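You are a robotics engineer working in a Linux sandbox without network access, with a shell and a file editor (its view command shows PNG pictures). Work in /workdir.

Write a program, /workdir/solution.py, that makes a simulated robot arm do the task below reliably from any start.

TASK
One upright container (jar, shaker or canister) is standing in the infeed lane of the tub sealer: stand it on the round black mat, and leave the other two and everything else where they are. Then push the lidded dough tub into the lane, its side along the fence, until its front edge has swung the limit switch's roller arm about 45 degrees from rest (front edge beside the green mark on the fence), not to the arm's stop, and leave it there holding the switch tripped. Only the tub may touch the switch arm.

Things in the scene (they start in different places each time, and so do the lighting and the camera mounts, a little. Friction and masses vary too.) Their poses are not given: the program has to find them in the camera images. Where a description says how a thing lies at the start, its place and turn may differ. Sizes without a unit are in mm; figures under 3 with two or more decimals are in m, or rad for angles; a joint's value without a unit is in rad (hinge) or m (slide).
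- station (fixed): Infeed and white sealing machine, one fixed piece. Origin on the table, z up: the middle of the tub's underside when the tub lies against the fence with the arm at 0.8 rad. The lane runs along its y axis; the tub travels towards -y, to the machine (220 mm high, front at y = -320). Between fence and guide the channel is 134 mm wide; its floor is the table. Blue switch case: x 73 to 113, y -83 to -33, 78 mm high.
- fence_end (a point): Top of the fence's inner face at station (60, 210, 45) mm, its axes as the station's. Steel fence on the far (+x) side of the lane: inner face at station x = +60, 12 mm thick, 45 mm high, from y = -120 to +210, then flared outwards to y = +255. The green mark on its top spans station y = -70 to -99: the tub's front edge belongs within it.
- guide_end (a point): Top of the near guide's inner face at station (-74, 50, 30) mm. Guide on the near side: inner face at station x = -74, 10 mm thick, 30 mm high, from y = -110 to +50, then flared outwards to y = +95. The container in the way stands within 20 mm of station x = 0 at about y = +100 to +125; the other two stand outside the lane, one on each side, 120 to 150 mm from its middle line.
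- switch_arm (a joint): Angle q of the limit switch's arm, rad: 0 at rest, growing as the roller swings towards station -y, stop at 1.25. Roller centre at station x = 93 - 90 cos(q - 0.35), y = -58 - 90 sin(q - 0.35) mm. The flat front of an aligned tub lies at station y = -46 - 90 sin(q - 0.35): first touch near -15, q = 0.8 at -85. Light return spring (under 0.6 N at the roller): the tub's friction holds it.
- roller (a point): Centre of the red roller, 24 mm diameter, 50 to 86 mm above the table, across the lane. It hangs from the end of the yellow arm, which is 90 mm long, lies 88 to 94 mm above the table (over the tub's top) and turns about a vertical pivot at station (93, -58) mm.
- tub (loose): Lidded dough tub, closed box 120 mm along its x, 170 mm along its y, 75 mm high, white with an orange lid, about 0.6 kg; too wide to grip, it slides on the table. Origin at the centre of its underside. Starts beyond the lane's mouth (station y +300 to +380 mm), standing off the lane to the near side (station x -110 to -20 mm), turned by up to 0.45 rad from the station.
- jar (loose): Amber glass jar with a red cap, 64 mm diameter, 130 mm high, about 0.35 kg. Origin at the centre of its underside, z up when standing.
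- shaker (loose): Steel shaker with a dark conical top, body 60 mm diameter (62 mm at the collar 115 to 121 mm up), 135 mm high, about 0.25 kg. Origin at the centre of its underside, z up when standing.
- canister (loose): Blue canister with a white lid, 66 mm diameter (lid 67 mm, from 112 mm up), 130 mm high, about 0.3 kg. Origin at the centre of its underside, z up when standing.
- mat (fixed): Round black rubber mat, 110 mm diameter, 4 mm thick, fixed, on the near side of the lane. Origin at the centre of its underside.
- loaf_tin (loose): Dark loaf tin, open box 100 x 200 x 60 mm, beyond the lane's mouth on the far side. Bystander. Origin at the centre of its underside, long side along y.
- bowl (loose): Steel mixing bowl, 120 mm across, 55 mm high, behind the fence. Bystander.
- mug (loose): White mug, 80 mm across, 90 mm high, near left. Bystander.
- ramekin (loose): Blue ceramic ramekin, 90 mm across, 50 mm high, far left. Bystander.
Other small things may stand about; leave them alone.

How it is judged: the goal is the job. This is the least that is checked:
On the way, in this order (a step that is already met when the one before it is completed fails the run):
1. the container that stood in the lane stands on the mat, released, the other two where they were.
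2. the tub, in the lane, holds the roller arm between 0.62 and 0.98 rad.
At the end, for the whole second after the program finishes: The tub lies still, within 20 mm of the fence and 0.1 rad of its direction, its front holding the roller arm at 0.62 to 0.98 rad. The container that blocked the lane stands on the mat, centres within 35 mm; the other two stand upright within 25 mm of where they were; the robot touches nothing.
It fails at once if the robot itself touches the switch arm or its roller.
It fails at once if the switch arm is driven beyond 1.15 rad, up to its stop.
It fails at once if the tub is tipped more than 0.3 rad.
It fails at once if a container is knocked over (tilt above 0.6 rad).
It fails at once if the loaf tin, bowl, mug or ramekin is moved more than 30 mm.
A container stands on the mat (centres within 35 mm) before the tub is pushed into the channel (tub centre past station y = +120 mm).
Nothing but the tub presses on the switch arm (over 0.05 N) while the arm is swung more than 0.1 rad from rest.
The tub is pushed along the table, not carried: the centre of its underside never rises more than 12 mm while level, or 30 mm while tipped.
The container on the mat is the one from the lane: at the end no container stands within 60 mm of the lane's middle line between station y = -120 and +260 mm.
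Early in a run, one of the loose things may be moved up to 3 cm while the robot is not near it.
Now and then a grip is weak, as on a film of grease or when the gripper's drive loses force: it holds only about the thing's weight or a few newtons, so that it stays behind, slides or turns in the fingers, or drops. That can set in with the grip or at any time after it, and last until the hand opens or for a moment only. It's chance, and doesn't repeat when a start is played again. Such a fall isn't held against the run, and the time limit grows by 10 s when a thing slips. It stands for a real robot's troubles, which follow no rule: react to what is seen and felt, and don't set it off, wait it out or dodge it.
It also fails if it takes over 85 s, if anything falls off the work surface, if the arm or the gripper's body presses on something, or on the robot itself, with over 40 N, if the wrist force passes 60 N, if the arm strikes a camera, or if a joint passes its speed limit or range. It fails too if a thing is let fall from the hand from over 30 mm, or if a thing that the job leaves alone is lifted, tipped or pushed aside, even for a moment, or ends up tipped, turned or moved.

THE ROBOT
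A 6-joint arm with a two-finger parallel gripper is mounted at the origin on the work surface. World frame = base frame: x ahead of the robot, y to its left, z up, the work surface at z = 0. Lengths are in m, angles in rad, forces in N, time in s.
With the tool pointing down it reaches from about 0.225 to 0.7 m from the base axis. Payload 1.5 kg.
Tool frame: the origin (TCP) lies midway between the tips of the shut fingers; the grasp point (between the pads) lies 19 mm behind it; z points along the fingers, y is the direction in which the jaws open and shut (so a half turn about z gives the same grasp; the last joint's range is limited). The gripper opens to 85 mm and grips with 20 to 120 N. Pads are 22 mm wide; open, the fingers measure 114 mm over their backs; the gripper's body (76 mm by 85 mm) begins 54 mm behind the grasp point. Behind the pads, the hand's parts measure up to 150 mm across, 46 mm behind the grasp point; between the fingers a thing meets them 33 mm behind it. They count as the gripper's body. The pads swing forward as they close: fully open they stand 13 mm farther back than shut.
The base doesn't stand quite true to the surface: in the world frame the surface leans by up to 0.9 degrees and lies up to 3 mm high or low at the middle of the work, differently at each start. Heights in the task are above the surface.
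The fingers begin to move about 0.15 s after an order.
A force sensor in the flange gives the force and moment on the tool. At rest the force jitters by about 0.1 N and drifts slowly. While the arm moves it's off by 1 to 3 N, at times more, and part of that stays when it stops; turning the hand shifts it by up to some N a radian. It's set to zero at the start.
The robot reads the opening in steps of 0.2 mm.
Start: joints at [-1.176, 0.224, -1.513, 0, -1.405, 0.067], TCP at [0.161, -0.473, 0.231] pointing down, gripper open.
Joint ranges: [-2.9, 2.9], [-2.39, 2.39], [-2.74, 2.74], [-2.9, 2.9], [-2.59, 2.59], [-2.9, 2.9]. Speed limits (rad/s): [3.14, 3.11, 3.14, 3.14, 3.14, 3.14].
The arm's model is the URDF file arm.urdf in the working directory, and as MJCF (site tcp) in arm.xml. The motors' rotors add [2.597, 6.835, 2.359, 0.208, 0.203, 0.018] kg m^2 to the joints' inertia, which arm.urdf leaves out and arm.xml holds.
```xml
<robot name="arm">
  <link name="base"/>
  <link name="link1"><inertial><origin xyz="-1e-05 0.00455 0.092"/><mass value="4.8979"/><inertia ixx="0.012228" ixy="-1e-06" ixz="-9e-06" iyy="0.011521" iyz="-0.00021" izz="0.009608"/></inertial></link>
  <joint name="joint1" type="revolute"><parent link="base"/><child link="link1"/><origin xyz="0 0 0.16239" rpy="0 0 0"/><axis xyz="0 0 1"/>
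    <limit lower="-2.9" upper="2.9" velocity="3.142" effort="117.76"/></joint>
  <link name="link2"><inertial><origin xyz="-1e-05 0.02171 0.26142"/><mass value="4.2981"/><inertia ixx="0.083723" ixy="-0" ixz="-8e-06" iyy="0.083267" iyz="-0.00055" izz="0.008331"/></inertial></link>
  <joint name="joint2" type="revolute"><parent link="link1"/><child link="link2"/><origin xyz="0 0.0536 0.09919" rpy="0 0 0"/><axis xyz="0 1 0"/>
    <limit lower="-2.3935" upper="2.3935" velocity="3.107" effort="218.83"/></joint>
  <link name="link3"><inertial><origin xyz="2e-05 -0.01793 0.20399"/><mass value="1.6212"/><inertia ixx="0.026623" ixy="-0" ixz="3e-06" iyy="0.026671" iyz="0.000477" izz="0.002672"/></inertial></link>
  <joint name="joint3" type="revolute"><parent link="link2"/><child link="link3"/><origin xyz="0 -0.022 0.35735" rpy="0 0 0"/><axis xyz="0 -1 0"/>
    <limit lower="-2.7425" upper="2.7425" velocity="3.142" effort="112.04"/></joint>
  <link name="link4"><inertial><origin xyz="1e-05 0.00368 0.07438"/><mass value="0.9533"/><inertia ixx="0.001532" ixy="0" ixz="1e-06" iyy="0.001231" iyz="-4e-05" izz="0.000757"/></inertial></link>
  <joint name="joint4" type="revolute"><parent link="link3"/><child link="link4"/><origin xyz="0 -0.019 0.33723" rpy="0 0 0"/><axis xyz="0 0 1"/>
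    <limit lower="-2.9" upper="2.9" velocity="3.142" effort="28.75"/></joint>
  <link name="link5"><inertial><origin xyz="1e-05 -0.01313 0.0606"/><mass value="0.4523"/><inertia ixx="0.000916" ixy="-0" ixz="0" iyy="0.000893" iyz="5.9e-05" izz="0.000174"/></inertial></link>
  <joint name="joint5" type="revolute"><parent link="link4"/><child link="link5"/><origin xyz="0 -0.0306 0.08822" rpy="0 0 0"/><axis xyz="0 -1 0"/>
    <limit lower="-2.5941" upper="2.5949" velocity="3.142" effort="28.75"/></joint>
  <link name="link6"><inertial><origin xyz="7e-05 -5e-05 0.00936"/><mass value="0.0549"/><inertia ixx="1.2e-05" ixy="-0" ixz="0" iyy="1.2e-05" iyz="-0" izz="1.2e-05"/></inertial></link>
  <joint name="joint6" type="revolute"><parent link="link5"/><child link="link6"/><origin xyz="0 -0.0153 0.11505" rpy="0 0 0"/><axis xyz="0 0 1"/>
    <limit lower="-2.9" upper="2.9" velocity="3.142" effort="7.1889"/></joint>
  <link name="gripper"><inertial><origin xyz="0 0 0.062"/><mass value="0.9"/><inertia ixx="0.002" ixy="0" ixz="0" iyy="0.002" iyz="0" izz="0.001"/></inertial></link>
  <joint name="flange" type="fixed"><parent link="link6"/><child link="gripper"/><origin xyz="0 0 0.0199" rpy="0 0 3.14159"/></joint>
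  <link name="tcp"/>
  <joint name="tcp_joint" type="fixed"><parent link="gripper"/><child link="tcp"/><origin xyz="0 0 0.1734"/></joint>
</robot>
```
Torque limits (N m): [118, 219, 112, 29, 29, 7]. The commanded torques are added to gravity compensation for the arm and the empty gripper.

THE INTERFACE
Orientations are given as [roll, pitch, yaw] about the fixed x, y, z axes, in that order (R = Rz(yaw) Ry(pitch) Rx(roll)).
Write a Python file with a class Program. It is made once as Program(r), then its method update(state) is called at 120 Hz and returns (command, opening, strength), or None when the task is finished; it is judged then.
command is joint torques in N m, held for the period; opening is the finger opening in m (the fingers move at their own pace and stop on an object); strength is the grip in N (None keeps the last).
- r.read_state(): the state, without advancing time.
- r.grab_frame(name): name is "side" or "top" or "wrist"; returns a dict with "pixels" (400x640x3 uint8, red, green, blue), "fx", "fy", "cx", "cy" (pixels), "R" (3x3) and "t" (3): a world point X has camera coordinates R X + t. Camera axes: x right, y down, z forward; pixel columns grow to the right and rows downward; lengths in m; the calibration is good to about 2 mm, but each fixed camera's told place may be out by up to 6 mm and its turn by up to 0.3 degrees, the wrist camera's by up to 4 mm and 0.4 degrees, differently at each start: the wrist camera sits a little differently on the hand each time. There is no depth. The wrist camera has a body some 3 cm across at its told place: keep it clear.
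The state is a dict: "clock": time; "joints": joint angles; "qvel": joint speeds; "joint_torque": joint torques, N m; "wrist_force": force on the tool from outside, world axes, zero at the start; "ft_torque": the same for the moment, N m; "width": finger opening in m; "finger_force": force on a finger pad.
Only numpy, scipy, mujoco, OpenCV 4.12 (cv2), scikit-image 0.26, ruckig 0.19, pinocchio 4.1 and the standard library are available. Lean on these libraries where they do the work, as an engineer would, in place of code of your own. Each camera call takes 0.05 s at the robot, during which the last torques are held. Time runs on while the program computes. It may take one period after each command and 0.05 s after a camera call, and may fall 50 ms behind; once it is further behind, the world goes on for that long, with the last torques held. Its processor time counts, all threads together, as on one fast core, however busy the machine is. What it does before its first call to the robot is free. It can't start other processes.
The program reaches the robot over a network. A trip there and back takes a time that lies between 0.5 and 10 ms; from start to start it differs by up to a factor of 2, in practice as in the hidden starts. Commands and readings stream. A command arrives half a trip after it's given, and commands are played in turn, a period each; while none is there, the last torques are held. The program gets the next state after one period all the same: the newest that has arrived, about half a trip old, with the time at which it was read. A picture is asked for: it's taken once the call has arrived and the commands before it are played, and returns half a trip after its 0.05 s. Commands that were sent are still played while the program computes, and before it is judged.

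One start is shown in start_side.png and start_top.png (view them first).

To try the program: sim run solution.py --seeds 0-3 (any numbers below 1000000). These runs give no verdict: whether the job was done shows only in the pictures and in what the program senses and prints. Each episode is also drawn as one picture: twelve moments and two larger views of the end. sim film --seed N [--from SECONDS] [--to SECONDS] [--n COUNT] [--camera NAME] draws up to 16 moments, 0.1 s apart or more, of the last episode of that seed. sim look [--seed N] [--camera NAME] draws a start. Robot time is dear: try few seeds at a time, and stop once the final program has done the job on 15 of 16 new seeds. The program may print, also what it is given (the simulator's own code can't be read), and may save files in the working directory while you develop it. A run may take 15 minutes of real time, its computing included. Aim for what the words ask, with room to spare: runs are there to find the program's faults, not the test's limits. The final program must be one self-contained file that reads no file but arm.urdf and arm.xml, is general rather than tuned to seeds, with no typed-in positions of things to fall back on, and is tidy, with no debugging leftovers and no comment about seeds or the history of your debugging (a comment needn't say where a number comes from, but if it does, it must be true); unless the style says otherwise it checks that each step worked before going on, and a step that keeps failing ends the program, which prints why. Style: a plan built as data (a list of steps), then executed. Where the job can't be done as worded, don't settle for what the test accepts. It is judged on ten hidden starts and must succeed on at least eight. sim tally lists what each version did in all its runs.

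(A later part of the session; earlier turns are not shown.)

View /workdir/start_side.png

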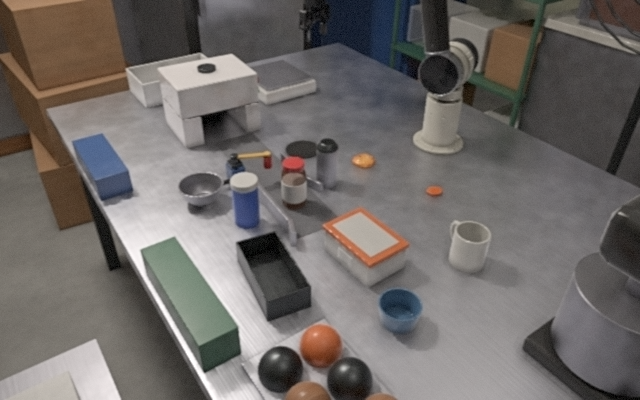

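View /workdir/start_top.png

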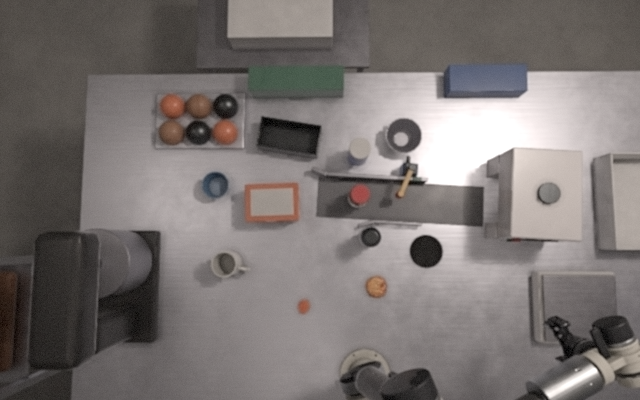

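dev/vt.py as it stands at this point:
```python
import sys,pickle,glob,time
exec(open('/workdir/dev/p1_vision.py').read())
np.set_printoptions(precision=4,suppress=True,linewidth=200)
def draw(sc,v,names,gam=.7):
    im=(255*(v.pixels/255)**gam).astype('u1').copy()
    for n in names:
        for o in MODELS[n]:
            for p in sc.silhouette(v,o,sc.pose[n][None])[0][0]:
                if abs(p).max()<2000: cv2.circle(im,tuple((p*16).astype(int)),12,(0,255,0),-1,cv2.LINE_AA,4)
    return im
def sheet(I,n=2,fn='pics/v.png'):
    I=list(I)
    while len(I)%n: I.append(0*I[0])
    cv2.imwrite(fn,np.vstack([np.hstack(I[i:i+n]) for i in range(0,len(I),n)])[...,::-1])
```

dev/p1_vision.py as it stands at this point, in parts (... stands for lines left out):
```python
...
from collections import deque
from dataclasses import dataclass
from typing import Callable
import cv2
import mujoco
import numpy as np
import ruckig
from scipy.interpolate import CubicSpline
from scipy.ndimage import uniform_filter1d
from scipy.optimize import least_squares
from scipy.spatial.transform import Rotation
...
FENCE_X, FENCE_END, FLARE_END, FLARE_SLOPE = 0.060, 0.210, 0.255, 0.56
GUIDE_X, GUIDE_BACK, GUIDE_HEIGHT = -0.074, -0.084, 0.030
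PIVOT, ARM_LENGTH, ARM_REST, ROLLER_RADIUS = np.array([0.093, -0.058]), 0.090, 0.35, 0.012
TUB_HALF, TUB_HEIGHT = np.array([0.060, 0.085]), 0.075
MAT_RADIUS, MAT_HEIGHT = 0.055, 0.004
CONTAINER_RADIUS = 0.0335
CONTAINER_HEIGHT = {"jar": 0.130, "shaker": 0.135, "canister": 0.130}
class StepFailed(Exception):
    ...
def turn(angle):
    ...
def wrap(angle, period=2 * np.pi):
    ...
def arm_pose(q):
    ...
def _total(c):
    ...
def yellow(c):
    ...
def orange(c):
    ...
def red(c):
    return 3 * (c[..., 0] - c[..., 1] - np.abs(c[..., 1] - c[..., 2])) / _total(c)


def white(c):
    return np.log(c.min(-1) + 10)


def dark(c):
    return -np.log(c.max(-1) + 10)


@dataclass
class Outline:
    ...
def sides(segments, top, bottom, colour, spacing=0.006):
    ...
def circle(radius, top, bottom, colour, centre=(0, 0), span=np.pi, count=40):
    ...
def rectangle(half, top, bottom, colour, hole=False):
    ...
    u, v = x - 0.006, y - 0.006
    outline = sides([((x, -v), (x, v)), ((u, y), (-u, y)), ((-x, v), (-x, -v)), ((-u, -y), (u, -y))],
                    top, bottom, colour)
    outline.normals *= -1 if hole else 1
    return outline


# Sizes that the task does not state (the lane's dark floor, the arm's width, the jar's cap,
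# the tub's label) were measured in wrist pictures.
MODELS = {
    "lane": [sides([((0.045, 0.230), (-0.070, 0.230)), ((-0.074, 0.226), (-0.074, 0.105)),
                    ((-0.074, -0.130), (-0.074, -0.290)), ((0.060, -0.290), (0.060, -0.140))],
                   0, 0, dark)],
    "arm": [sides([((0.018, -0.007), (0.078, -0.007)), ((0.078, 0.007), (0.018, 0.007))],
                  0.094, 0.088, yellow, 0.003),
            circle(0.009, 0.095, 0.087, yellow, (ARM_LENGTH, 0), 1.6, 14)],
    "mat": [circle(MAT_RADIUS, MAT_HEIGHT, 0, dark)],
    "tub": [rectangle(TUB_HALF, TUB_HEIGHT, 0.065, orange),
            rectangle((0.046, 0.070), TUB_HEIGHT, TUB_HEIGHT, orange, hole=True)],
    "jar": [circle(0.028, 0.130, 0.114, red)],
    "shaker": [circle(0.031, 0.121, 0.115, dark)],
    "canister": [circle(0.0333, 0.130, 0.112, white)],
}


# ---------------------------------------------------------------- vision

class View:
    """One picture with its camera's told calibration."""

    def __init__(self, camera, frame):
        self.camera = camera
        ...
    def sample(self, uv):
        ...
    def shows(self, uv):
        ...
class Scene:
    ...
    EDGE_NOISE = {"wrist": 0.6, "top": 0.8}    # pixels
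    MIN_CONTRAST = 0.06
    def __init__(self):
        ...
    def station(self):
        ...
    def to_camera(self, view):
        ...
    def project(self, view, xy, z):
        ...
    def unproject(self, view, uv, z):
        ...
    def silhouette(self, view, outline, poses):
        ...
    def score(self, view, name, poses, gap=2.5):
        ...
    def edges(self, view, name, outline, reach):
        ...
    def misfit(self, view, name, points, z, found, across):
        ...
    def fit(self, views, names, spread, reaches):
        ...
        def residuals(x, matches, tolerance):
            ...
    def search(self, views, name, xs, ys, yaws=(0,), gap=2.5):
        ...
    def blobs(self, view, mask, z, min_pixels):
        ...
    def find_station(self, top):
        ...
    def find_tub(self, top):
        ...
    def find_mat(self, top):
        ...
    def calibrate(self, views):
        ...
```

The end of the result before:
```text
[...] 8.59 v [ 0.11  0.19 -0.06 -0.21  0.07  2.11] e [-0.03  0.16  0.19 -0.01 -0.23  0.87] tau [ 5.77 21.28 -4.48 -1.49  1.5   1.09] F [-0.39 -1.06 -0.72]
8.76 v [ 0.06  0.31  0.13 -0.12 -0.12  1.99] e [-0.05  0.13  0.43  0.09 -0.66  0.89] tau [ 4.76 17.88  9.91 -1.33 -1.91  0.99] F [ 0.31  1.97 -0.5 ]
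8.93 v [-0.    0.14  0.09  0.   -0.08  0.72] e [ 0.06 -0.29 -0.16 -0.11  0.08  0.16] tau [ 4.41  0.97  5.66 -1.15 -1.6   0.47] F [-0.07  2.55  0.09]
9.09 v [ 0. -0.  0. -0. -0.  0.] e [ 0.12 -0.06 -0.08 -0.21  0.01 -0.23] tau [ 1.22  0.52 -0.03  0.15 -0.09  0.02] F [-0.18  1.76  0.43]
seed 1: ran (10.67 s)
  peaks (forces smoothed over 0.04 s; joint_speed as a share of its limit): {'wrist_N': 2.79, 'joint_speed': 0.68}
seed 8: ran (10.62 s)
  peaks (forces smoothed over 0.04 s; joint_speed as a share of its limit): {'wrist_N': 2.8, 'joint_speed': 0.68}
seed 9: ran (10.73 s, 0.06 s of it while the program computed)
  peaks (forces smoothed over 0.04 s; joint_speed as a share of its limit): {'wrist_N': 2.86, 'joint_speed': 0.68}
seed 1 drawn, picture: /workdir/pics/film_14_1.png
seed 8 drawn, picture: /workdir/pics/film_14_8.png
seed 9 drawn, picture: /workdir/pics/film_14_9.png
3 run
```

```bash
cd /workdir; cat > dev/t4.py <<'E'
exec(open('dev/vt.py').read())
# per-edge-group offsets (normal, height) solved jointly with everything else
files=sorted(glob.glob('data/sw*'));I=[]
for fn in files:
  F,L=pickle.load(open(fn,'rb'))
  V=[View(f['name'],f) for f in F];top=V[0];W=V[1:]
  sc=Scene();sc.find_station(top);sc.find_mat(top);sc.find_tub(top)
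  c=sc.calibrate([top]+W[:3]);print(c,sc.pose['station'],sc.pose['wrist'],sc.pose['top'])
  sc.find_tub(top);sc.fit([W[5]],['tub'],{'tub':(.02,.02,.1)},(30,16,8,4))
  for n in CONTAINER_HEIGHT:
    sc.search(W[2:4],n,np.arange(-.2,.2,.003),np.arange(0,.2,.003)),sc.fit(W[1:4],[n],{n:(.02,.02,0)},(8,4))
  D=dict(k1=0,lane_end=0,lane_w=0,armw=0,disc=0,discz=0,mat=0,tubx=0,tuby=0,labx=0,laby=0,tubb=0,jar=0,jarb=0,shaker=0,shakerb=0,canister=0,canisterb=0,px=0)
  names=list(MODELS)
  for it in range(2):
    M=[]
    for v in W:
      for n in names:
        for j,o in enumerate(MODELS[n]):
          p,z,f,a=sc.edges(v,n,o,6 if n=='tub' else 4)
          if len(p)>3:
            N=o.normals[[np.argmin(np.abs(o.points-q).sum(1)) for q in p]];M.append((v,n,j,p,z,f,a,N,z<o.top))
    keys=['station','wrist','mat','tub','jar','shaker','canister'];x0=np.r_[np.concatenate([sc.pose[k] for k in keys]),list(D.values())]
    def res(x):
      i=0
      for k in keys: sc.pose[k]=x[i:i+len(sc.pose[k])];i+=len(sc.pose[k])
      D.update(zip(D,x[i:]));R=[]
      for v,n,j,p,z,f,a,N,low in M:
        dz=0;isy=abs(N[:,1])>.5
        if n=='lane': d=np.where(isy,D['lane_end'],D['lane_w'])
        elif n=='arm': d=np.full(len(p),D['disc' if j else 'armw']);dz=D['discz']*j*~low
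        elif n=='tub': d=np.where(isy,D['laby' if j else 'tuby'],D['labx' if j else 'tubx']);dz=D['tubb']*low
        else: d=np.full(len(p),D[n]);dz=D.get(n+'b',0)*low
        r=(f-v.centre)/v.focal;ff=v.centre+v.focal*r*(1+D['k1']*(r**2).sum(1,keepdims=True))
        R.append(sc.misfit(v,n,p+N*d[:,None],z+dz,ff,a))
      return np.r_[np.concatenate(R),sc.pose['wrist']/.003,(x-x0)*20]
    o=least_squares(res,x0,loss='cauchy',x_scale='jac');res(o.x)
  print('  ',{k:round(float(v)*1e3,1) for k,v in D.items()},np.median(abs(o.fun)))
  print('  ',sc.pose['station'],sc.pose['wrist'])
  if fn in files[:1]+files[2:3]: I+=[draw(sc,v,MODELS) for v in W]
sheet(I,3)
E
python dev/t4.py
```

View /workdir/pics/v.png

```text
{'lane': 259, 'arm': 181, 'mat': 106} [ 0.5682 -0.1703  0.0049  0.0129  0.0061 -0.124 ] [-0.0004  0.0002 -0.0006 -0.0017  0.0013  0.0006] [ 0.001   0.0018 -0.0026 -0.001  -0.0016  0.0069]
   {'k1': -4.7, 'lane_end': 5.1, 'lane_w': 0.3, 'armw': -0.6, 'disc': -0.3, 'discz': 0.2, 'mat': -0.4, 'tubx': -1.0, 'tuby': -1.0, 'labx': 3.5, 'laby': 2.5, 'tubb': -2.6, 'jar': -0.4, 'jarb': 1.2, 'shaker': -1.1, 'shakerb': -0.9, 'canister': -1.1, 'canisterb': 1.8, 'px': 0.0} 0.4029960411953758
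   [ 0.5678 -0.1723  0.0073 -0.0027  0.0057 -0.1261] [ 0.0008 -0.0018  0.0054 -0.0032 -0.0004 -0.0045]
{'lane': 256, 'arm': 197, 'mat': 126} [ 0.5877 -0.1305  0.0045  0.0177  0.0104  0.1355] [-0.0027  0.0028  0.     -0.0006  0.0002  0.0018] [-0.003   0.002  -0.0014 -0.0023 -0.0068  0.0003]
   {'k1': -4.1, 'lane_end': 4.1, 'lane_w': 0.2, 'armw': -0.5, 'disc': -0.1, 'discz': -0.1, 'mat': -0.5, 'tubx': -1.3, 'tuby': -1.4, 'labx': 3.6, 'laby': 2.7, 'tubb': -3.4, 'jar': -0.6, 'jarb': 10.2, 'shaker': -0.8, 'shakerb': 1.4, 'canister': -1.4, 'canisterb': -5.7, 'px': 0.0} 0.43410626331818236
   [ 0.5877 -0.1322  0.0025  0.0026  0.0122  0.1346] [-0.0016  0.0021  0.0011 -0.0024 -0.0016 -0.002 ]
{'lane': 254, 'arm': 205, 'mat': 127} [ 0.5762 -0.1415  0.0058  0.011   0.0093  0.0843] [ 0.0012  0.0014 -0.0005  0.0039  0.0026  0.0041] [-0.0004 -0.0021 -0.002   0.0029 -0.0032  0.0026]
   {'k1': -6.4, 'lane_end': 5.1, 'lane_w': 0.4, 'armw': -0.5, 'disc': -0.6, 'discz': 1.5, 'mat': -0.4, 'tubx': -0.8, 'tuby': 320.2, 'labx': 4.3, 'laby': -318.5, 'tubb': -2.8, 'jar': -0.5, 'jarb': 1.3, 'shaker': -0.6, 'shakerb': 2.0, 'canister': -0.6, 'canisterb': 0.7, 'px': 0.0} 0.2541045313907594
   [ 0.576  -0.143   0.0022 -0.0046  0.0084  0.0833] [0.002  0.0011 0.0003 0.0024 0.0016 0.0003]
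{'lane': 256, 'arm': 195, 'mat': 109} [ 0.5489 -0.0836  0.0059  0.0159  0.0029  0.085 ] [-0.0017  0.002  -0.0002  0.      0.0045  0.0057] [ 0.0025  0.0011 -0.0027  0.001  -0.001   0.0007]
   {'k1': -3.2, 'lane_end': 5.1, 'lane_w': 0.4, 'armw': -0.4, 'disc': -0.2, 'discz': 0.5, 'mat': -0.7, 'tubx': -1.2, 'tuby': -1.1, 'labx': 3.4, 'laby': 2.5, 'tubb': -2.4, 'jar': -0.6, 'jarb': -0.4, 'shaker': -0.7, 'shakerb': 0.8, 'canister': -1.2, 'canisterb': -0.8, 'px': 0.0} 0.34785151612596266
   [ 0.549  -0.0854  0.0033  0.001   0.0044  0.0862] [-0.0011  0.0012  0.0016 -0.0022  0.003   0.0039]
```

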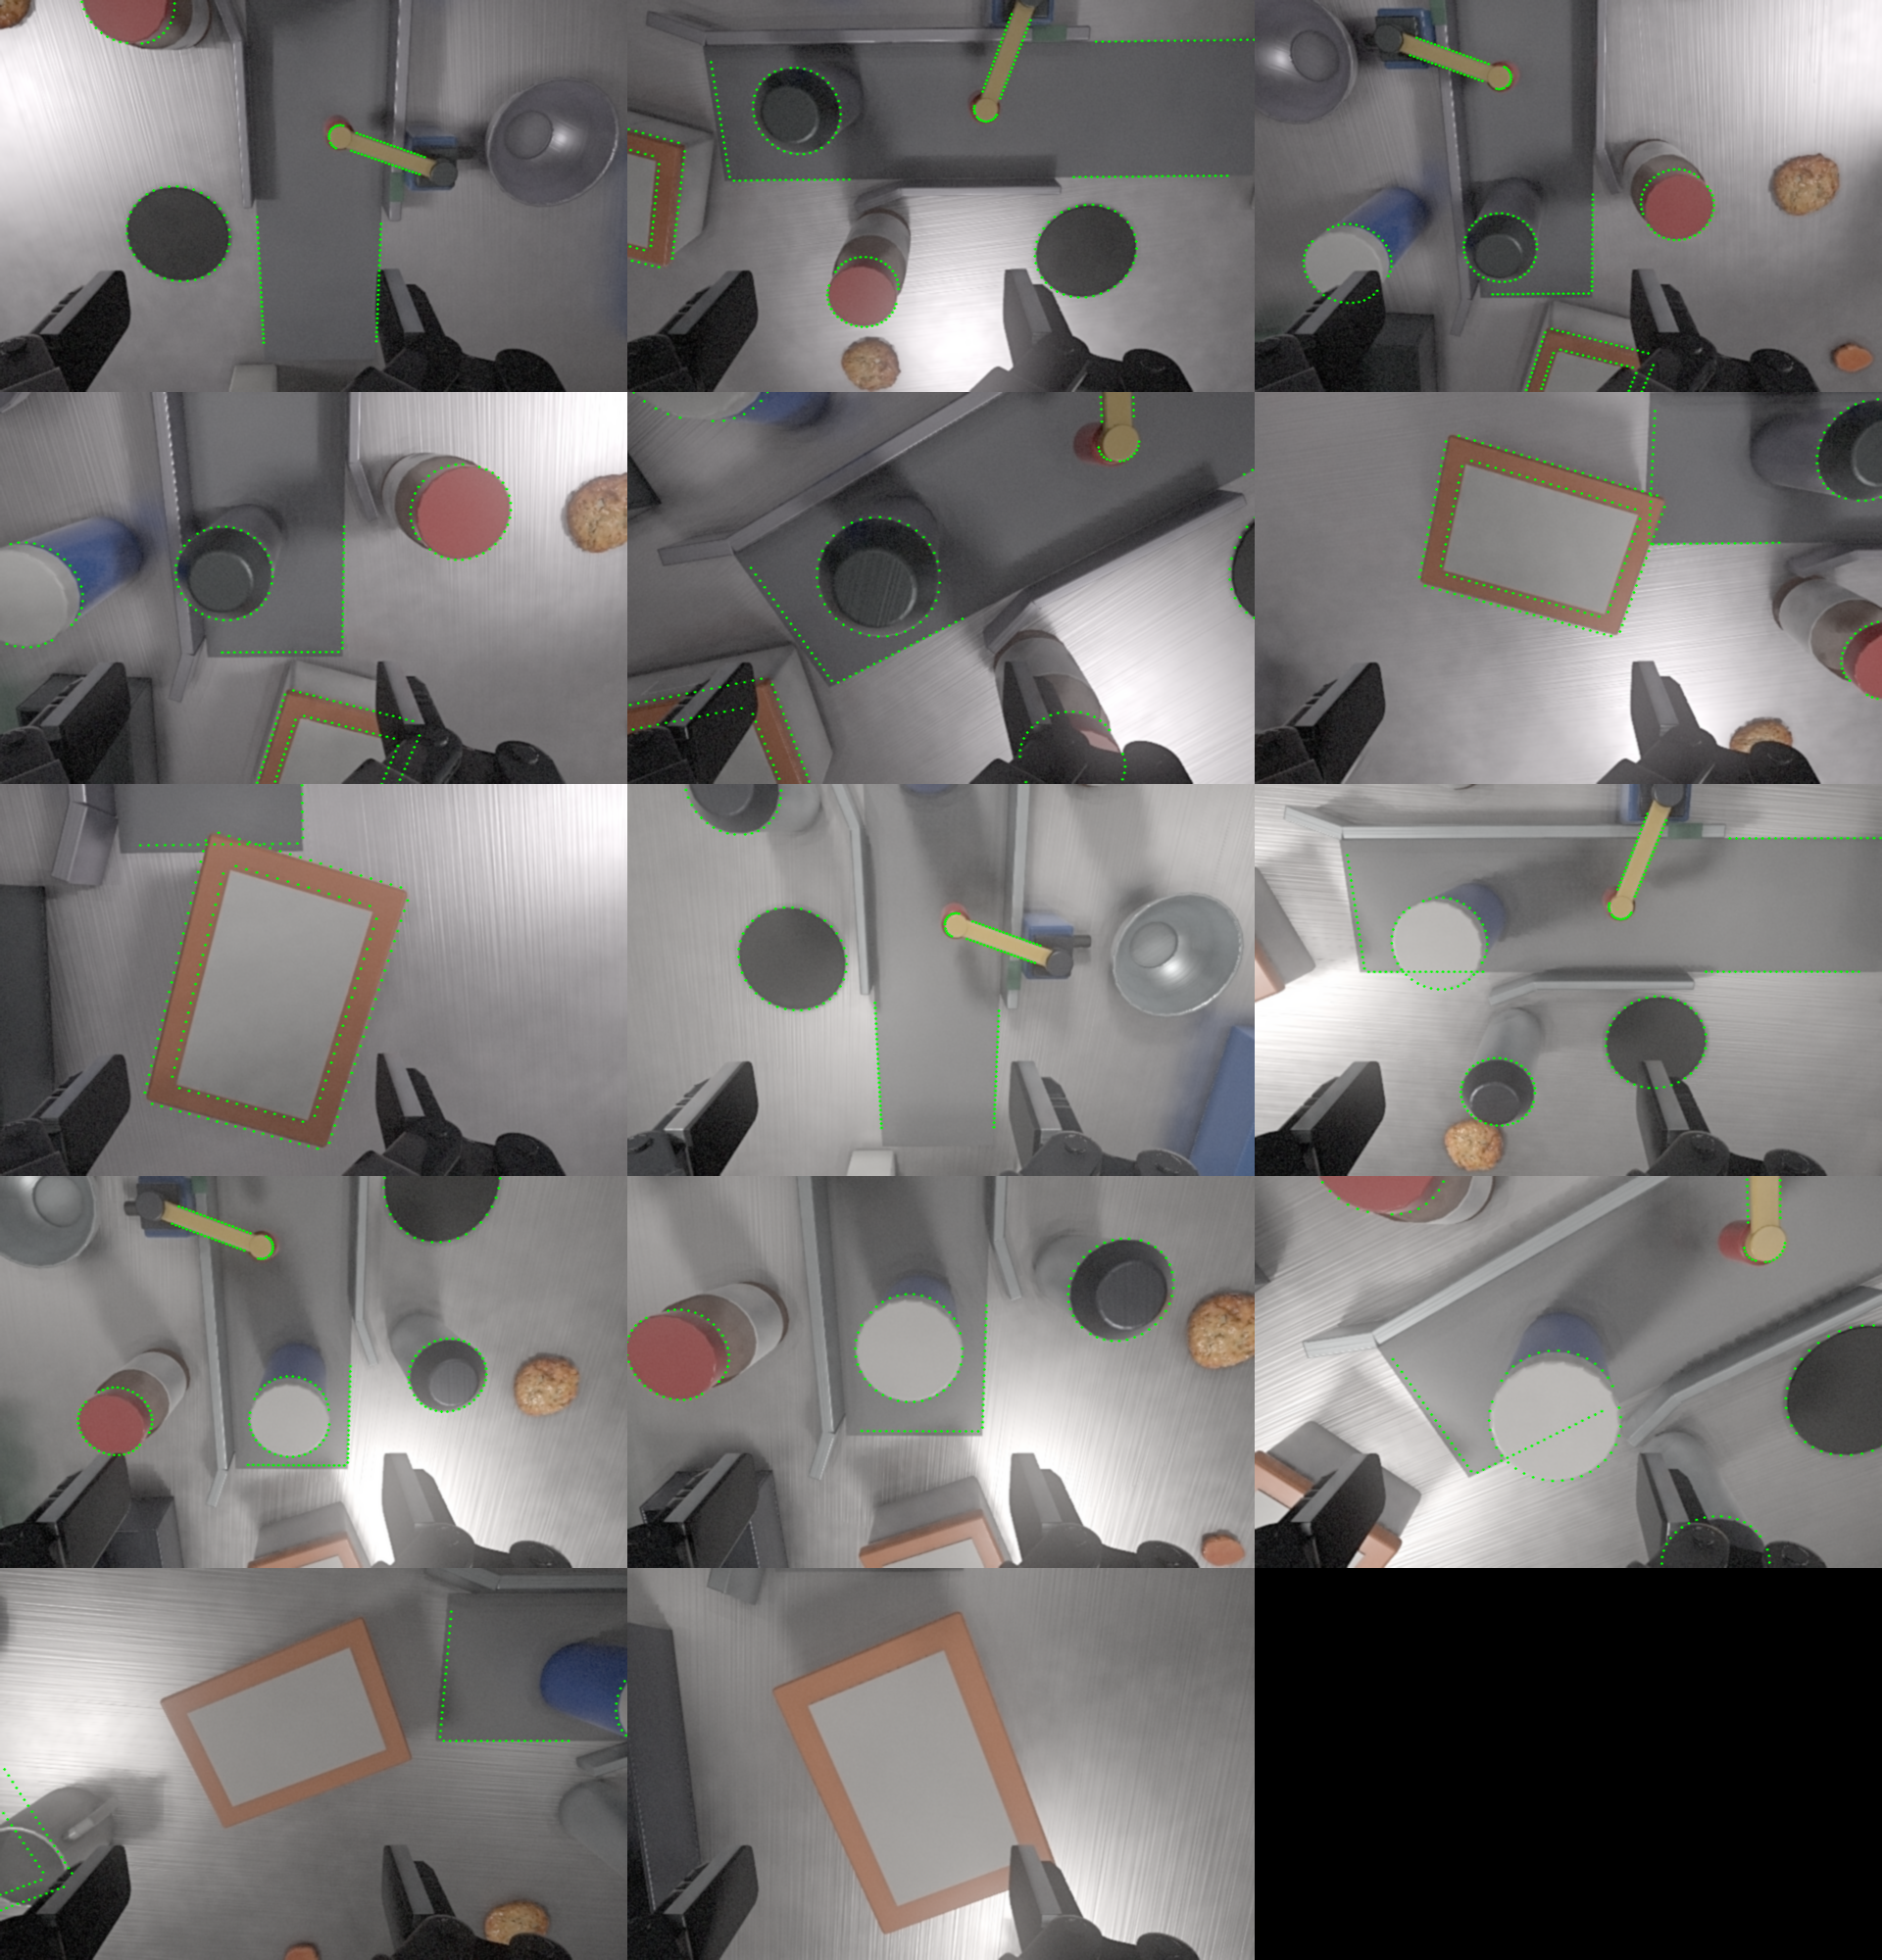

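```bash
cd /workdir; python - <<'E'
s=open('/workdir/dev/p1_vision.py').read()
old=s[s.index("# Sizes that the task"):s.index("# ---------------------------------------------------------------- vision")]
new='''# The outlines' sizes were measured in wrist pictures; bevels make some a little smaller than
# the things themselves. "lane" is the dark floor of the lane.
MODELS = {
    "lane": [sides([((0.045, 0.235), (-0.070, 0.235)), ((-0.0743, 0.230), (-0.0743, 0.105)),
                    ((-0.0743, -0.130), (-0.0743, -0.290)), ((0.0603, -0.290), (0.0603, -0.140))],
                   0, 0, dark)],
    "arm": [sides([((0.018, -0.0065), (0.078, -0.0065)), ((0.078, 0.0065), (0.018, 0.0065))],
                  0.094, 0.088, yellow, 0.003),
            circle(0.0087, 0.0955, 0.087, yellow, (ARM_LENGTH, 0), 1.6, 14)],
    "mat": [circle(0.0545, MAT_HEIGHT, 0, dark)],
    "tub": [rectangle((0.059, 0.084), TUB_HEIGHT, 0.062, orange),
            rectangle((0.0425, 0.0675), TUB_HEIGHT, TUB_HEIGHT, orange, hole=True)],
    "jar": [circle(0.0275, 0.130, 0.115, red)],
    "shaker": [circle(0.0303, 0.121, 0.116, dark)],
    "canister": [circle(0.0325, 0.130, 0.112, white), circle(0.0325, 0.130, 0.112, not_blue, count=20)],
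}


'''
s=s.replace(old,new).replace('''def dark(c):''','''def not_blue(c):
    return -3 * np.maximum(c[..., 2] - c[..., 0], 0) / _total(c)


def dark(c):''')
open('/workdir/dev/p1_vision.py','w').write(s)
E
cat > dev/p3_plan.py <<'E'


# ---------------------------------------------------------------- pushing the tub
# Both fingertips push on one face. The tub then follows the hand rigidly as long as the force
# it needs stays between the fingertips and inside their friction cone.

PUSH_OPENING, FEED_OPENING = 0.075, 0.050
PUSH_SPAN = 0.036         # usable distance from the hand's middle to either fingertip
PUSH_FRICTION = 0.4       # cautious value for pads on the tub
PUSH_LEAN, PUSH_HEIGHT, PAD_AHEAD = 0.15, 0.028, 0.010
ALIGNED_BY = 0.150        # the tub is to be square in the lane when its centre gets here
FENCE_BIAS = 0.002        # aim this far into the fence, so that the tub's side lies along it
SIDE, REAR = 0.0, -np.pi / 2    # directions of a push in the tub's frame


def push_needed(face, twists):
    """For twists (vx, vy, spin) of the tub on its four corners: where along the face the push
    must act, and its ratio of sideways to forward force."""
    corners = TUB_HALF * np.array([(1, 1), (1, -1), (-1, 1), (-1, -1)])
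    levers = corners @ turn(np.pi / 2).T
    slide = twists[..., None, :2] + twists[..., None, 2:] * levers
    slide /= np.linalg.norm(slide, axis=-1, keepdims=True) + 1e-12
    force, moment = slide.sum(-2) @ turn(face), (slide * levers).sum((-1, -2))
    forward = np.maximum(force[..., 0], 1e-3)
    return -(moment + face_depth(face) * force[..., 1]) / forward, force[..., 1] / forward


def face_depth(face):
    return TUB_HALF[0] if face == SIDE else TUB_HALF[1]


def pusher(tub, face, offset=0.0, gap=0.0, z=PUSH_HEIGHT):
    """Hand pose with the fingertips `gap` off a face of the tub and `offset` along it."""
    yaw = tub[2] + face
    return np.r_[tub[:2] + turn(yaw) @ (-face_depth(face) - PAD_AHEAD - gap, offset), z, yaw, PUSH_LEAN]


def into_fence(poses):
    """How far in x a tub at each pose would reach into the fence or its flare."""
    x, y, c, s = poses[..., 0], poses[..., 1], np.cos(poses[..., 2]), np.sin(poses[..., 2])
    corner_x, corner_y = x + TUB_HALF[0] * c + TUB_HALF[1] * s, y + TUB_HALF[0] * s - TUB_HALF[1] * c
    depth = corner_x - FENCE_X - FLARE_SLOPE * np.maximum(corner_y - FENCE_END, 0)
    depth = np.where(corner_y < FLARE_END + 0.01, depth, -1)
    along = (FENCE_END - corner_y) / c
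    return np.maximum(depth, np.where((along > 0) & (along < 2 * TUB_HALF[1]), corner_x - s * along - FENCE_X, -1))


def lane_paths(starts, stop_y, count=12):
    """Tub poses from each start down to stop_y, easing onto the lane's line, and for each pose
    how far the fence has to turn it aside."""
    x, y, yaw = starts.T[:, :, None]
    ys = y + (stop_y - y) * np.linspace(0, 1, count)
    left = np.clip(1 - (y - ys) / np.maximum(y - ALIGNED_BY, 0.06), 0, 1)
    paths = np.stack([x * left ** 1.3 - 0.003 * (1 - left ** 1.3), ys, yaw * left ** 1.3], -1)
    aside = np.maximum(into_fence(paths), 0)
    paths[..., 0] -= aside
    paths[..., 0] += (0.003 + FENCE_BIAS) * (1 - left) * (ys < ALIGNED_BY)
    return paths, aside


def entry_effort(starts):
    """How hard it is to steer the tub into the lane from each start; up to 1 it follows the hand."""
    paths, aside = lane_paths(starts, ALIGNED_BY)
    steps, yaw = np.diff(paths, axis=1), paths[:, :-1, 2]
    c, s = np.cos(yaw), np.sin(yaw)
    twists = np.stack([c * steps[..., 0] + s * steps[..., 1], c * steps[..., 1] - s * steps[..., 0], steps[..., 2]], -1)
    place, sideways = push_needed(REAR, twists)
    strain = np.maximum(np.abs(place) / PUSH_SPAN, np.abs(sideways) / PUSH_FRICTION)
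    return np.where(aside[:, 1:] > 0, 0, strain).max(1) + aside.max(1) / 0.015


def plan_side_push(tub):
    """The arc, pushed from the near side, after which the tub enters the lane most easily.

    Returns the tub's poses along it, the hand's offset along the face and the effort left.
    """
    slope, curve = (g.ravel() for g in np.meshgrid(np.arange(-0.9, 0.91, 0.1), np.arange(-20, 20.1, 1.0)))
    twists = np.c_[np.ones_like(slope), slope, curve]
    place, sideways = push_needed(SIDE, twists)
    offsets = place.clip(-0.030, 0.030)
    stable = (np.abs(place - offsets) < PUSH_SPAN - 0.005) & (np.abs(sideways) < PUSH_FRICTION)
    twists, offsets, sideways = twists[stable], offsets[stable], sideways[stable]

    step, count = 0.003, 55
    yaw = tub[2] + np.outer(twists[:, 2], np.arange(count) + 0.5) * step
    c, s = np.cos(yaw), np.sin(yaw)
    moves = step * np.stack([c - s * twists[:, 1:2], s + c * twists[:, 1:2], twists[:, 2:] + 0 * c], -1)
    arcs = tub + np.cumsum(moves, 1)
    usable = (np.maximum.accumulate(into_fence(arcs), 1) < -0.003) & (np.abs(arcs[..., 0]) < 0.05) \
        & (np.abs(arcs[..., 2]) < 0.5) & (arcs[..., 1] > ALIGNED_BY + 0.10) & (arcs[..., 1] < max(tub[1] + 0.005, 0.36))
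    arc, end = np.nonzero(usable)
    if not len(arc):
        return None, 0.0, np.inf
    effort = entry_effort(arcs[arc, end])
    best = (effort + 0.5 * np.abs(sideways[arc]) + 0.002 * end).argmin()
    return np.vstack([tub, arcs[arc[best], :end[best] + 1]]), offsets[arc[best]], effort[best]
E
cat > dev/rep.py <<'E'
import time,sys
exec(open('dev/p1_vision.py').read()+open('dev/p3_plan.py').read())
np.set_printoptions(precision=3,suppress=True,linewidth=200)
def world(mt,mp,mf):
    fl=np.arctan2(.025,.045)
    return mujoco.MjModel.from_xml_string(f'''<mujoco><compiler angle="radian"/><option timestep="0.002" cone="elliptic" impratio="5" integrator="implicitfast"/><worldbody>
<geom type="plane" size="1 1 .1" friction="{mt}" contype="1" conaffinity="1"/>
<geom type="box" pos=".066 .045 .0225" size=".006 .165 .0225" friction="{mf}"/>
<geom type="box" pos="{.0725+.006*np.cos(fl)} {.2325-.006*np.sin(fl)} .0225" euler="0 0 {-fl}" size=".006 .0257 .0225" friction="{mf}"/>
<geom type="box" pos="-.079 -.03 .015" size=".005 .08 .015" friction="{mf}"/>
<geom type="box" pos="{-.0865-.005*np.cos(fl)} {.0725-.005*np.sin(fl)} .015" euler="0 0 {fl}" size=".005 .0257 .015" friction="{mf}"/>
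<geom name="near" type="cylinder" pos="-.12 .10 .065" size=".033 .065"/>
<body><freejoint/><geom type="box" pos="0 0 .0375" size=".06 .085 .0375" mass=".6" friction=".01"/></body>
<body gravcomp="1"><joint type="slide" axis="1 0 0" damping="400"/><joint type="slide" axis="0 1 0" damping="400"/><joint type="slide" axis="0 0 1" damping="400"/><joint axis="0 0 1" damping="1" armature=".02"/>
<geom type="sphere" pos=".006 .041 .004" size=".004" mass="2" friction="{mp}"/><geom type="sphere" pos=".006 -.041 .004" size=".004" mass="2" friction="{mp}"/></body></worldbody></mujoco>''')
def trial(t0,mt,mp,mf,rng):
    m=world(mt,mp,mf);d=mujoco.MjData(m);d.qpos[:7]=[t0[0],t0[1],0,np.cos(t0[2]/2),0,0,np.sin(t0[2]/2)];d.qpos[9]=.3
    info=dict(F=0,near=0);near=m.geom('near').id
    def true(): return np.r_[d.qpos[:2],2*np.arctan2(d.qpos[6],d.qpos[3])]
    bias=rng.normal(size=3)*[.001,.001,.004]
    def see(): return true()+bias
    def go(P,jump=False):
        P=np.array(P)[:,:4]
        if jump: d.qpos[7:]=P[0];d.qvel[6:]=0
        P=np.vstack([d.qpos[7:],P]);r=np.r_[0,np.cumsum(np.linalg.norm(np.diff(P,axis=0)*[1,1,1,.15],axis=1))]
        for s in np.arange(0,r[-1]+.015,.07*.002):
            e=np.array([np.interp(s,r,c) for c in P.T])-d.qpos[7:];d.qfrc_applied[6:]=e*[1e4,1e4,1e4,25];mujoco.mj_step(m,d)
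            info['F']=max(info['F'],np.linalg.norm(e[:2]*1e4-400*d.qvel[6:8]))
        info['near']+=int((d.contact.geom==near).any())
    log=[];T=0
    for k in range(3):
        t=see();e0=entry_effort(t[None])[0];tt=time.time();arc,o,e=plan_side_push(t);T=max(T,time.time()-tt)
        if e0<.6 or e>e0-.3: break
        go([pusher(t,SIDE,o,.01)]+[pusher(p,SIDE,o) for p in arc],True);log.append((true(),true()-arc[-1],round(e,2)))
    first=True;e0=entry_effort(see()[None])[0]
    for k in range(12):
        t=see()
        if t[1]<.003: break
        if k and t[1]<.17:
            m.geom_pos[-2:,1]=[.029,-.029]
        stop=t[1]-t[1]/np.ceil(t[1]/.07)
        go([pusher(t,REAR,0,.004)]+[pusher(p,REAR) for p in lane_paths(t[None],stop)[0][0]],first);first=False
    return true(),info,log,e0,T
if __name__=='__main__':
  rng=np.random.default_rng(0)
  for x in (-.14,-.11,-.06,-.02,.005):
    for y in (.285,.30,.38):
      for th in (-.45,-.2,0,.2,.45):
        if into_fence(np.array([x,y,th]))>-.002: continue
        mt,mp,mf=rng.uniform(.2,.7),rng.uniform(.5,1.2),rng.uniform(.2,.7)
        f,i,l,e0,T=trial(np.array([x,y,th]),mt,mp,mf,rng)
        print(x,y,th,np.array([mt,mp,mf]).round(1),'end',f,'F %.0f'%i['F'],i['near'],'e%.1f'%e0,'T%.2f'%T,len(l),l[:1])
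E
time python dev/rep.py | sed 's/array//g;s/np.float64//g'
```

```text
-0.14 0.285 -0.45 [0.5 0.7 0.2] end [-0.     0.001 -0.   ] F 9 0 e0.1 T0.00 1 [(([-0.012,  0.262,  0.079]), ([-0.001,  0.002, -0.001]), (0.14))]
-0.14 0.285 -0.2 [0.5 1.  0.5] end [-0.  0. -0.] F 10 0 e0.1 T0.00 1 [(([-0.011,  0.277,  0.064]), ([-0.001,  0.001, -0.   ]), (0.12))]
-0.14 0.285 0 [0.6 0.5 0.6] end [-0.     0.001 -0.001] F 9 0 e0.0 T0.00 1 [(([-0.003,  0.291, -0.003]), ([-0.001, -0.007, -0.001]), (0.0))]
-0.14 0.285 0.2 [0.3 0.8 0.2] end [-0.  0. -0.] F 9 0 e0.1 T0.00 1 [(([-0.014,  0.303,  0.075]), ([-0.   ,  0.001, -0.   ]), (0.11))]
-0.14 0.285 0.45 [0.5 0.8 0.7] end [-0.  0. -0.] F 10 0 e0.1 T0.00 1 [(([-0.008,  0.317,  0.037]), ([-0.   , -0.001,  0.   ]), (0.05))]
-0.14 0.3 -0.45 [0.5 0.8 0.3] end [-0.     0.001 -0.   ] F 9 0 e0.1 T0.00 1 [(([-0.004,  0.267, -0.026]), ([-0.,  0., -0.]), (0.13))]
-0.14 0.3 -0.2 [0.4 1.1 0.7] end [-0.  0. -0.] F 9 0 e0.2 T0.00 1 [(([-0.011,  0.292,  0.064]), ([-0.001,  0.001, -0.   ]), (0.12))]
-0.14 0.3 0 [0.5 0.7 0.4] end [-0.  0. -0.] F 10 0 e0.0 T0.00 1 [(([-0.006,  0.302,  0.007]), ([-0.   , -0.001, -0.   ]), (0.03))]
-0.14 0.3 0.2 [0.2 1.1 0.6] end [-0.     0.    -0.001] F 9 0 e0.1 T0.00 1 [(([-0.014,  0.317,  0.073]), ([-0., -0., -0.]), (0.1))]
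-0.14 0.3 0.45 [0.4 0.6 0.4] end [-0.     0.    -0.001] F 8 0 e0.1 T0.00 1 [(([-0.01 ,  0.332,  0.042]), ([-0.   ,  0.001, -0.   ]), (0.06))]
-0.14 0.38 -0.45 [0.4 0.6 0.2] end [-0.  0. -0.] F 9 0 e0.1 T0.01 1 [(([-0.002,  0.348, -0.018]), ([-0.   ,  0.001,  0.001]), (0.05))]
-0.14 0.38 -0.2 [0.3 1.2 0.4] end [-0.  0. -0.] F 9 0 e0.1 T0.01 1 [(([-0.014,  0.373,  0.061]), ([-0.   ,  0.001,  0.   ]), (0.07))]
-0.14 0.38 0 [0.4 1.2 0.4] end [-0.     0.    -0.001] F 10 0 e0.0 T0.01 1 [(([-0.002,  0.379, -0.005]), ([-0.   , -0.002,  0.   ]), (0.01))]
-0.14 0.38 0.2 [0.7 0.8 0.6] end [-0.     0.001 -0.   ] F 11 0 e0.1 T0.01 1 [(([-0.019,  0.388,  0.079]), ([-0.001,  0.003,  0.002]), (0.09))]
-0.14 0.38 0.45 [0.4 1.  0.6] end [-0.     0.    -0.001] F 9 0 e0.2 T0.01 1 [(([-0.025,  0.388,  0.123]), ([-0.001,  0.008,  0.001]), (0.15))]
-0.11 0.285 -0.45 [0.7 1.2 0.2] end [-0.     0.001 -0.   ] F 13 0 e0.1 T0.00 1 [(([-0.01 ,  0.264,  0.054]), ([-0.001, -0.001, -0.003]), (0.09))]
-0.11 0.285 -0.2 [0.3 1.2 0.6] end [-0.  0. -0.] F 8 0 e0.0 T0.00 1 [(([-0.005,  0.266,  0.011]), ([-0.   ,  0.004,  0.   ]), (0.02))]
-0.11 0.285 0 [0.6 1.1 0.3] end [ 0.     0.001 -0.   ] F 12 0 e0.1 T0.00 1 [(([-0.004,  0.284, -0.005]), ([-0.001, -0.001, -0.   ]), (0.02))]
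-0.11 0.285 0.2 [0.2 1.  0.5] end [-0.  0. -0.] F 9 0 e0.0 T0.00 1 [(([-0.002,  0.295, -0.016]), ([-0.,  0., -0.]), (0.05))]
-0.11 0.285 0.45 [0.6 0.9 0.7] end [-0.     0.001 -0.001] F 11 0 e0.0 T0.00 1 [(([-0.004,  0.31 ,  0.007]), ([-0.001, -0.002, -0.001]), (0.02))]
-0.11 0.3 -0.45 [0.4 0.8 0.7] end [-0.  0. -0.] F 9 0 e0.1 T0.00 1 [(([-0.011,  0.281,  0.055]), ([-0.   ,  0.001,  0.   ]), (0.09))]
-0.11 0.3 -0.2 [0.6 0.7 0.3] end [-0.     0.001 -0.   ] F 9 0 e0.1 T0.00 1 [(([-0.006,  0.29 ,  0.007]), ([-0.001, -0.   , -0.001]), (0.04))]
-0.11 0.3 0 [0.6 0.9 0.3] end [-0.     0.001 -0.   ] F 10 0 e0.0 T0.00 1 [(([-0.002,  0.3  , -0.001]), ([-0.001, -0.001, -0.001]), (0.03))]
-0.11 0.3 0.2 [0.7 0.8 0.5] end [-0.     0.001 -0.   ] F 13 0 e0.1 T0.00 1 [(([ 0.   ,  0.309, -0.027]), ([-0.001, -0.002,  0.   ]), (0.04))]
-0.11 0.3 0.45 [0.4 1.1 0.2] end [-0.  0. -0.] F 9 0 e0.0 T0.00 1 [(([-0.003,  0.324, -0.002]), ([-0.,  0., -0.]), (0.01))]
-0.11 0.38 -0.45 [0.2 0.8 0.2] end [-0.  0. -0.] F 9 0 e0.1 T0.00 1 [(([-0.003,  0.356, -0.009]), ([-0.   ,  0.001,  0.   ]), (0.04))]
-0.11 0.38 -0.2 [0.7 0.6 0.6] end [-0.     0.001 -0.001] F 9 0 e0.0 T0.01 1 [(([-0.006,  0.369,  0.005]), ([-0.001, -0.   ,  0.   ]), (0.02))]
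-0.11 0.38 0 [0.4 1.2 0.6] end [-0.     0.    -0.001] F 14 0 e0.0 T0.01 1 [(([-0.006,  0.381,  0.007]), ([-0.   ,  0.001,  0.   ]), (0.02))]
-0.11 0.38 0.2 [0.6 0.9 0.4] end [-0.     0.001 -0.   ] F 10 0 e0.0 T0.01 1 [(([-0.004,  0.384, -0.004]), ([-0.001,  0.003,  0.002]), (0.02))]
-0.11 0.38 0.45 [0.6 1.1 0.5] end [-0.     0.001 -0.   ] F 13 0 e0.1 T0.00 1 [(([-0.001,  0.386,  0.012]), ([-0.001,  0.002, -0.   ]), (0.08))]
-0.06 0.285 -0.45 [0.6 0.7 0.3] end [-0.     0.001 -0.001] F 9 0 e0.1 T0.00 1 [(([-0.007,  0.271,  0.003]), ([-0.   ,  0.004, -0.006]), (0.07))]
-0.06 0.285 -0.2 [0.4 1.1 0.5] end [-0.  0. -0.] F 10 0 e0.1 T0.01 1 [(([-0.007,  0.281,  0.018]), ([-0.   , -0.001,  0.   ]), (0.06))]
-0.06 0.285 0 [0.5 0.6 0.7] end [-0.     0.    -0.001] F 9 0 e0.0 T0.01 1 [(([-0.005,  0.285, -0.001]), ([-0.,  0., -0.]), (0.05))]
-0.06 0.285 0.2 [0.7 0.9 0.4] end [-0.     0.001 -0.   ] F 13 0 e0.1 T0.01 1 [(([-0.008,  0.291,  0.036]), ([-0.001, -0.001,  0.001]), (0.06))]
-0.06 0.285 0.45 [0.5 0.9 0.7] end [-0.  0. -0.] F 9 0 e0.0 T0.00 1 [(([-0.006,  0.299, -0.001]), ([-0.   , -0.004,  0.004]), (0.07))]
-0.06 0.3 -0.45 [0.2 1.  0.2] end [-0.  0. -0.] F 10 0 e0.1 T0.00 1 [(([-0.006,  0.286,  0.001]), ([-0.   ,  0.002, -0.002]), (0.07))]
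-0.06 0.3 -0.2 [0.7 1.  0.7] end [-0.     0.001 -0.001] F 13 0 e0.1 T0.01 1 [(([-0.007,  0.295,  0.011]), ([-0.001,  0.   , -0.001]), (0.05))]
-0.06 0.3 0 [0.6 0.9 0.4] end [-0.     0.001 -0.   ] F 12 0 e0.1 T0.01 1 [(([-0.004,  0.3  , -0.002]), ([-0.001, -0.001,  0.   ]), (0.02))]
-0.06 0.3 0.2 [0.6 0.8 0.5] end [-0.     0.001 -0.001] F 9 0 e0.1 T0.01 1 [(([-0.007,  0.306,  0.035]), ([-0.001,  0.   ,  0.   ]), (0.07))]
-0.06 0.3 0.45 [0.3 1.1 0.4] end [-0.  0. -0.] F 8 0 e0.0 T0.01 1 [(([-0.   ,  0.31 ,  0.002]), ([-0.   , -0.002,  0.001]), (0.06))]
-0.06 0.38 -0.45 [0.6 0.8 0.6] end [-0.     0.001 -0.001] F 10 0 e0.0 T0.01 1 [(([-0.005,  0.364,  0.003]), ([-0.   ,  0.003, -0.006]), (0.01))]
-0.06 0.38 -0.2 [0.2 1.1 0.4] end [-0.  0. -0.] F 10 0 e0.0 T0.01 1 [(([-0.007,  0.376,  0.015]), ([-0.   , -0.002,  0.   ]), (0.03))]
-0.06 0.38 0 [0.4 0.8 0.6] end [-0.     0.    -0.001] F 8 0 e0.0 T0.01 1 [(([-0.005,  0.381,  0.003]), ([-0.   ,  0.001, -0.   ]), (0.02))]
-0.06 0.38 0.2 [0.6 0.7 0.6] end [-0.     0.001 -0.   ] F 10 0 e0.4 T0.00 0 []
-0.06 0.38 0.45 [0.5 0.6 0.4] end [-0.     0.    -0.001] F 11 0 e0.1 T0.00 1 [(([0.003, 0.388, 0.01 ]), ([-0.   ,  0.005,  0.003]), (0.13))]
-0.02 0.285 -0.45 [0.3 1.  0.6] end [-0.  0. -0.] F 10 0 e0.7 T0.00 1 [(([ 0.005,  0.269, -0.188]), ([ 0.001,  0.004, -0.005]), (0.68))]
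-0.02 0.285 -0.2 [0.7 1.2 0.5] end [ 0.     0.001 -0.   ] F 12 0 e0.2 T0.00 1 [(([ 0.   ,  0.282, -0.066]), ([-0.   ,  0.   , -0.008]), (0.16))]
-0.02 0.285 0 [0.6 1.  0.3] end [ 0.     0.001 -0.   ] F 10 0 e0.4 T0.00 0 []
-0.02 0.285 0.2 [0.4 0.6 0.4] end [-0.     0.    -0.001] F 9 0 e0.4 T0.00 0 []
-0.02 0.285 0.45 [0.3 1.2 0.5] end [-0.024  0.183  1.471] F 579 6 e1.0 T0.00 0 []
-0.02 0.3 -0.45 [0.2 1.  0.5] end [-0.     0.    -0.001] F 9 0 e0.5 T0.00 1 [(([ 0.007,  0.283, -0.155]), ([ 0.001,  0.005, -0.008]), (0.47))]
-0.02 0.3 -0.2 [0.7 0.7 0.3] end [-0.     0.001 -0.   ] F 11 0 e0.2 T0.00 1 [(([ 0.001,  0.297, -0.06 ]), ([-0.   , -0.   , -0.006]), (0.14))]
-0.02 0.3 0 [0.5 0.6 0.6] end [-0.  0. -0.] F 9 0 e0.4 T0.00 0 []
-0.02 0.3 0.2 [0.5 0.8 0.6] end [-0.  0. -0.] F 9 0 e0.4 T0.00 0 []
-0.02 0.3 0.45 [0.3 1.  0.4] end [-0.  0. -0.] F 28 0 e1.0 T0.00 1 [(([-0.015,  0.302,  0.414]), ([ 0.   , -0.001,  0.002]), (0.98))]
-0.02 0.38 -0.45 [0.5 0.5 0.3] end [-0.  0. -0.] F 9 0 e0.3 T0.01 1 [(([ 0.012,  0.367, -0.111]), ([ 0.003,  0.014, -0.023]), (0.19))]
-0.02 0.38 -0.2 [0.3 0.9 0.2] end [-0.  0. -0.] F 9 0 e0.1 T0.01 1 [(([ 0.004,  0.378, -0.032]), ([-0.   ,  0.001, -0.002]), (0.05))]
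-0.02 0.38 0 [0.5 0.6 0.3] end [-0.  0. -0.] F 9 0 e0.2 T0.01 0 []
-0.02 0.38 0.2 [0.7 0.6 0.5] end [-0.     0.001 -0.   ] F 21 0 e0.5 T0.00 0 []
-0.02 0.38 0.45 [0.7 0.7 0.3] end [-0.     0.001 -0.002] F 19 0 e1.7 T0.00 0 []
0.005 0.285 -0.45 [0.3 0.6 0.2] end [-0.     0.    -0.001] F 10 0 e0.9 T0.00 1 [(([ 0.019,  0.279, -0.38 ]), ([-0.001, -0.001,  0.   ]), (0.86))]
0.005 0.285 -0.2 [0.3 0.8 0.4] end [-0.  0. -0.] F 9 0 e0.7 T0.00 0 []
0.005 0.3 -0.45 [0.6 0.6 0.4] end [-0.     0.001 -0.001] F 9 0 e0.7 T0.00 1 [(([ 0.022,  0.293, -0.34 ]), ([-0.   ,  0.001, -0.001]), (0.75))]
0.005 0.3 -0.2 [0.3 1.2 0.3] end [-0.  0. -0.] F 9 0 e0.6 T0.00 0 []
0.005 0.38 -0.45 [0.4 1.1 0.5] end [-0.     0.    -0.001] F 15 0 e0.7 T0.00 1 [(([ 0.027,  0.366, -0.194]), ([ 0.002,  0.007, -0.011]), (0.63))]
0.005 0.38 -0.2 [0.7 1.1 0.3] end [-0.     0.001 -0.   ] F 13 0 e0.6 T0.01 0 []
0.005 0.38 0 [0.4 0.6 0.7] end [-0.  0. -0.] F 18 0 e0.2 T0.00 0 []
0.005 0.38 0.2 [0.7 0.7 0.6] end [-0.     0.001 -0.001] F 46 0 e1.3 T0.00 0 []
0.005 0.38 0.45 [0.6 1.2 0.5] end [0.004 0.283 0.947] F 322 0 e2.8 T0.00 0 []

real	0m9.346s
user	0m9.849s
sys	0m0.064s
```

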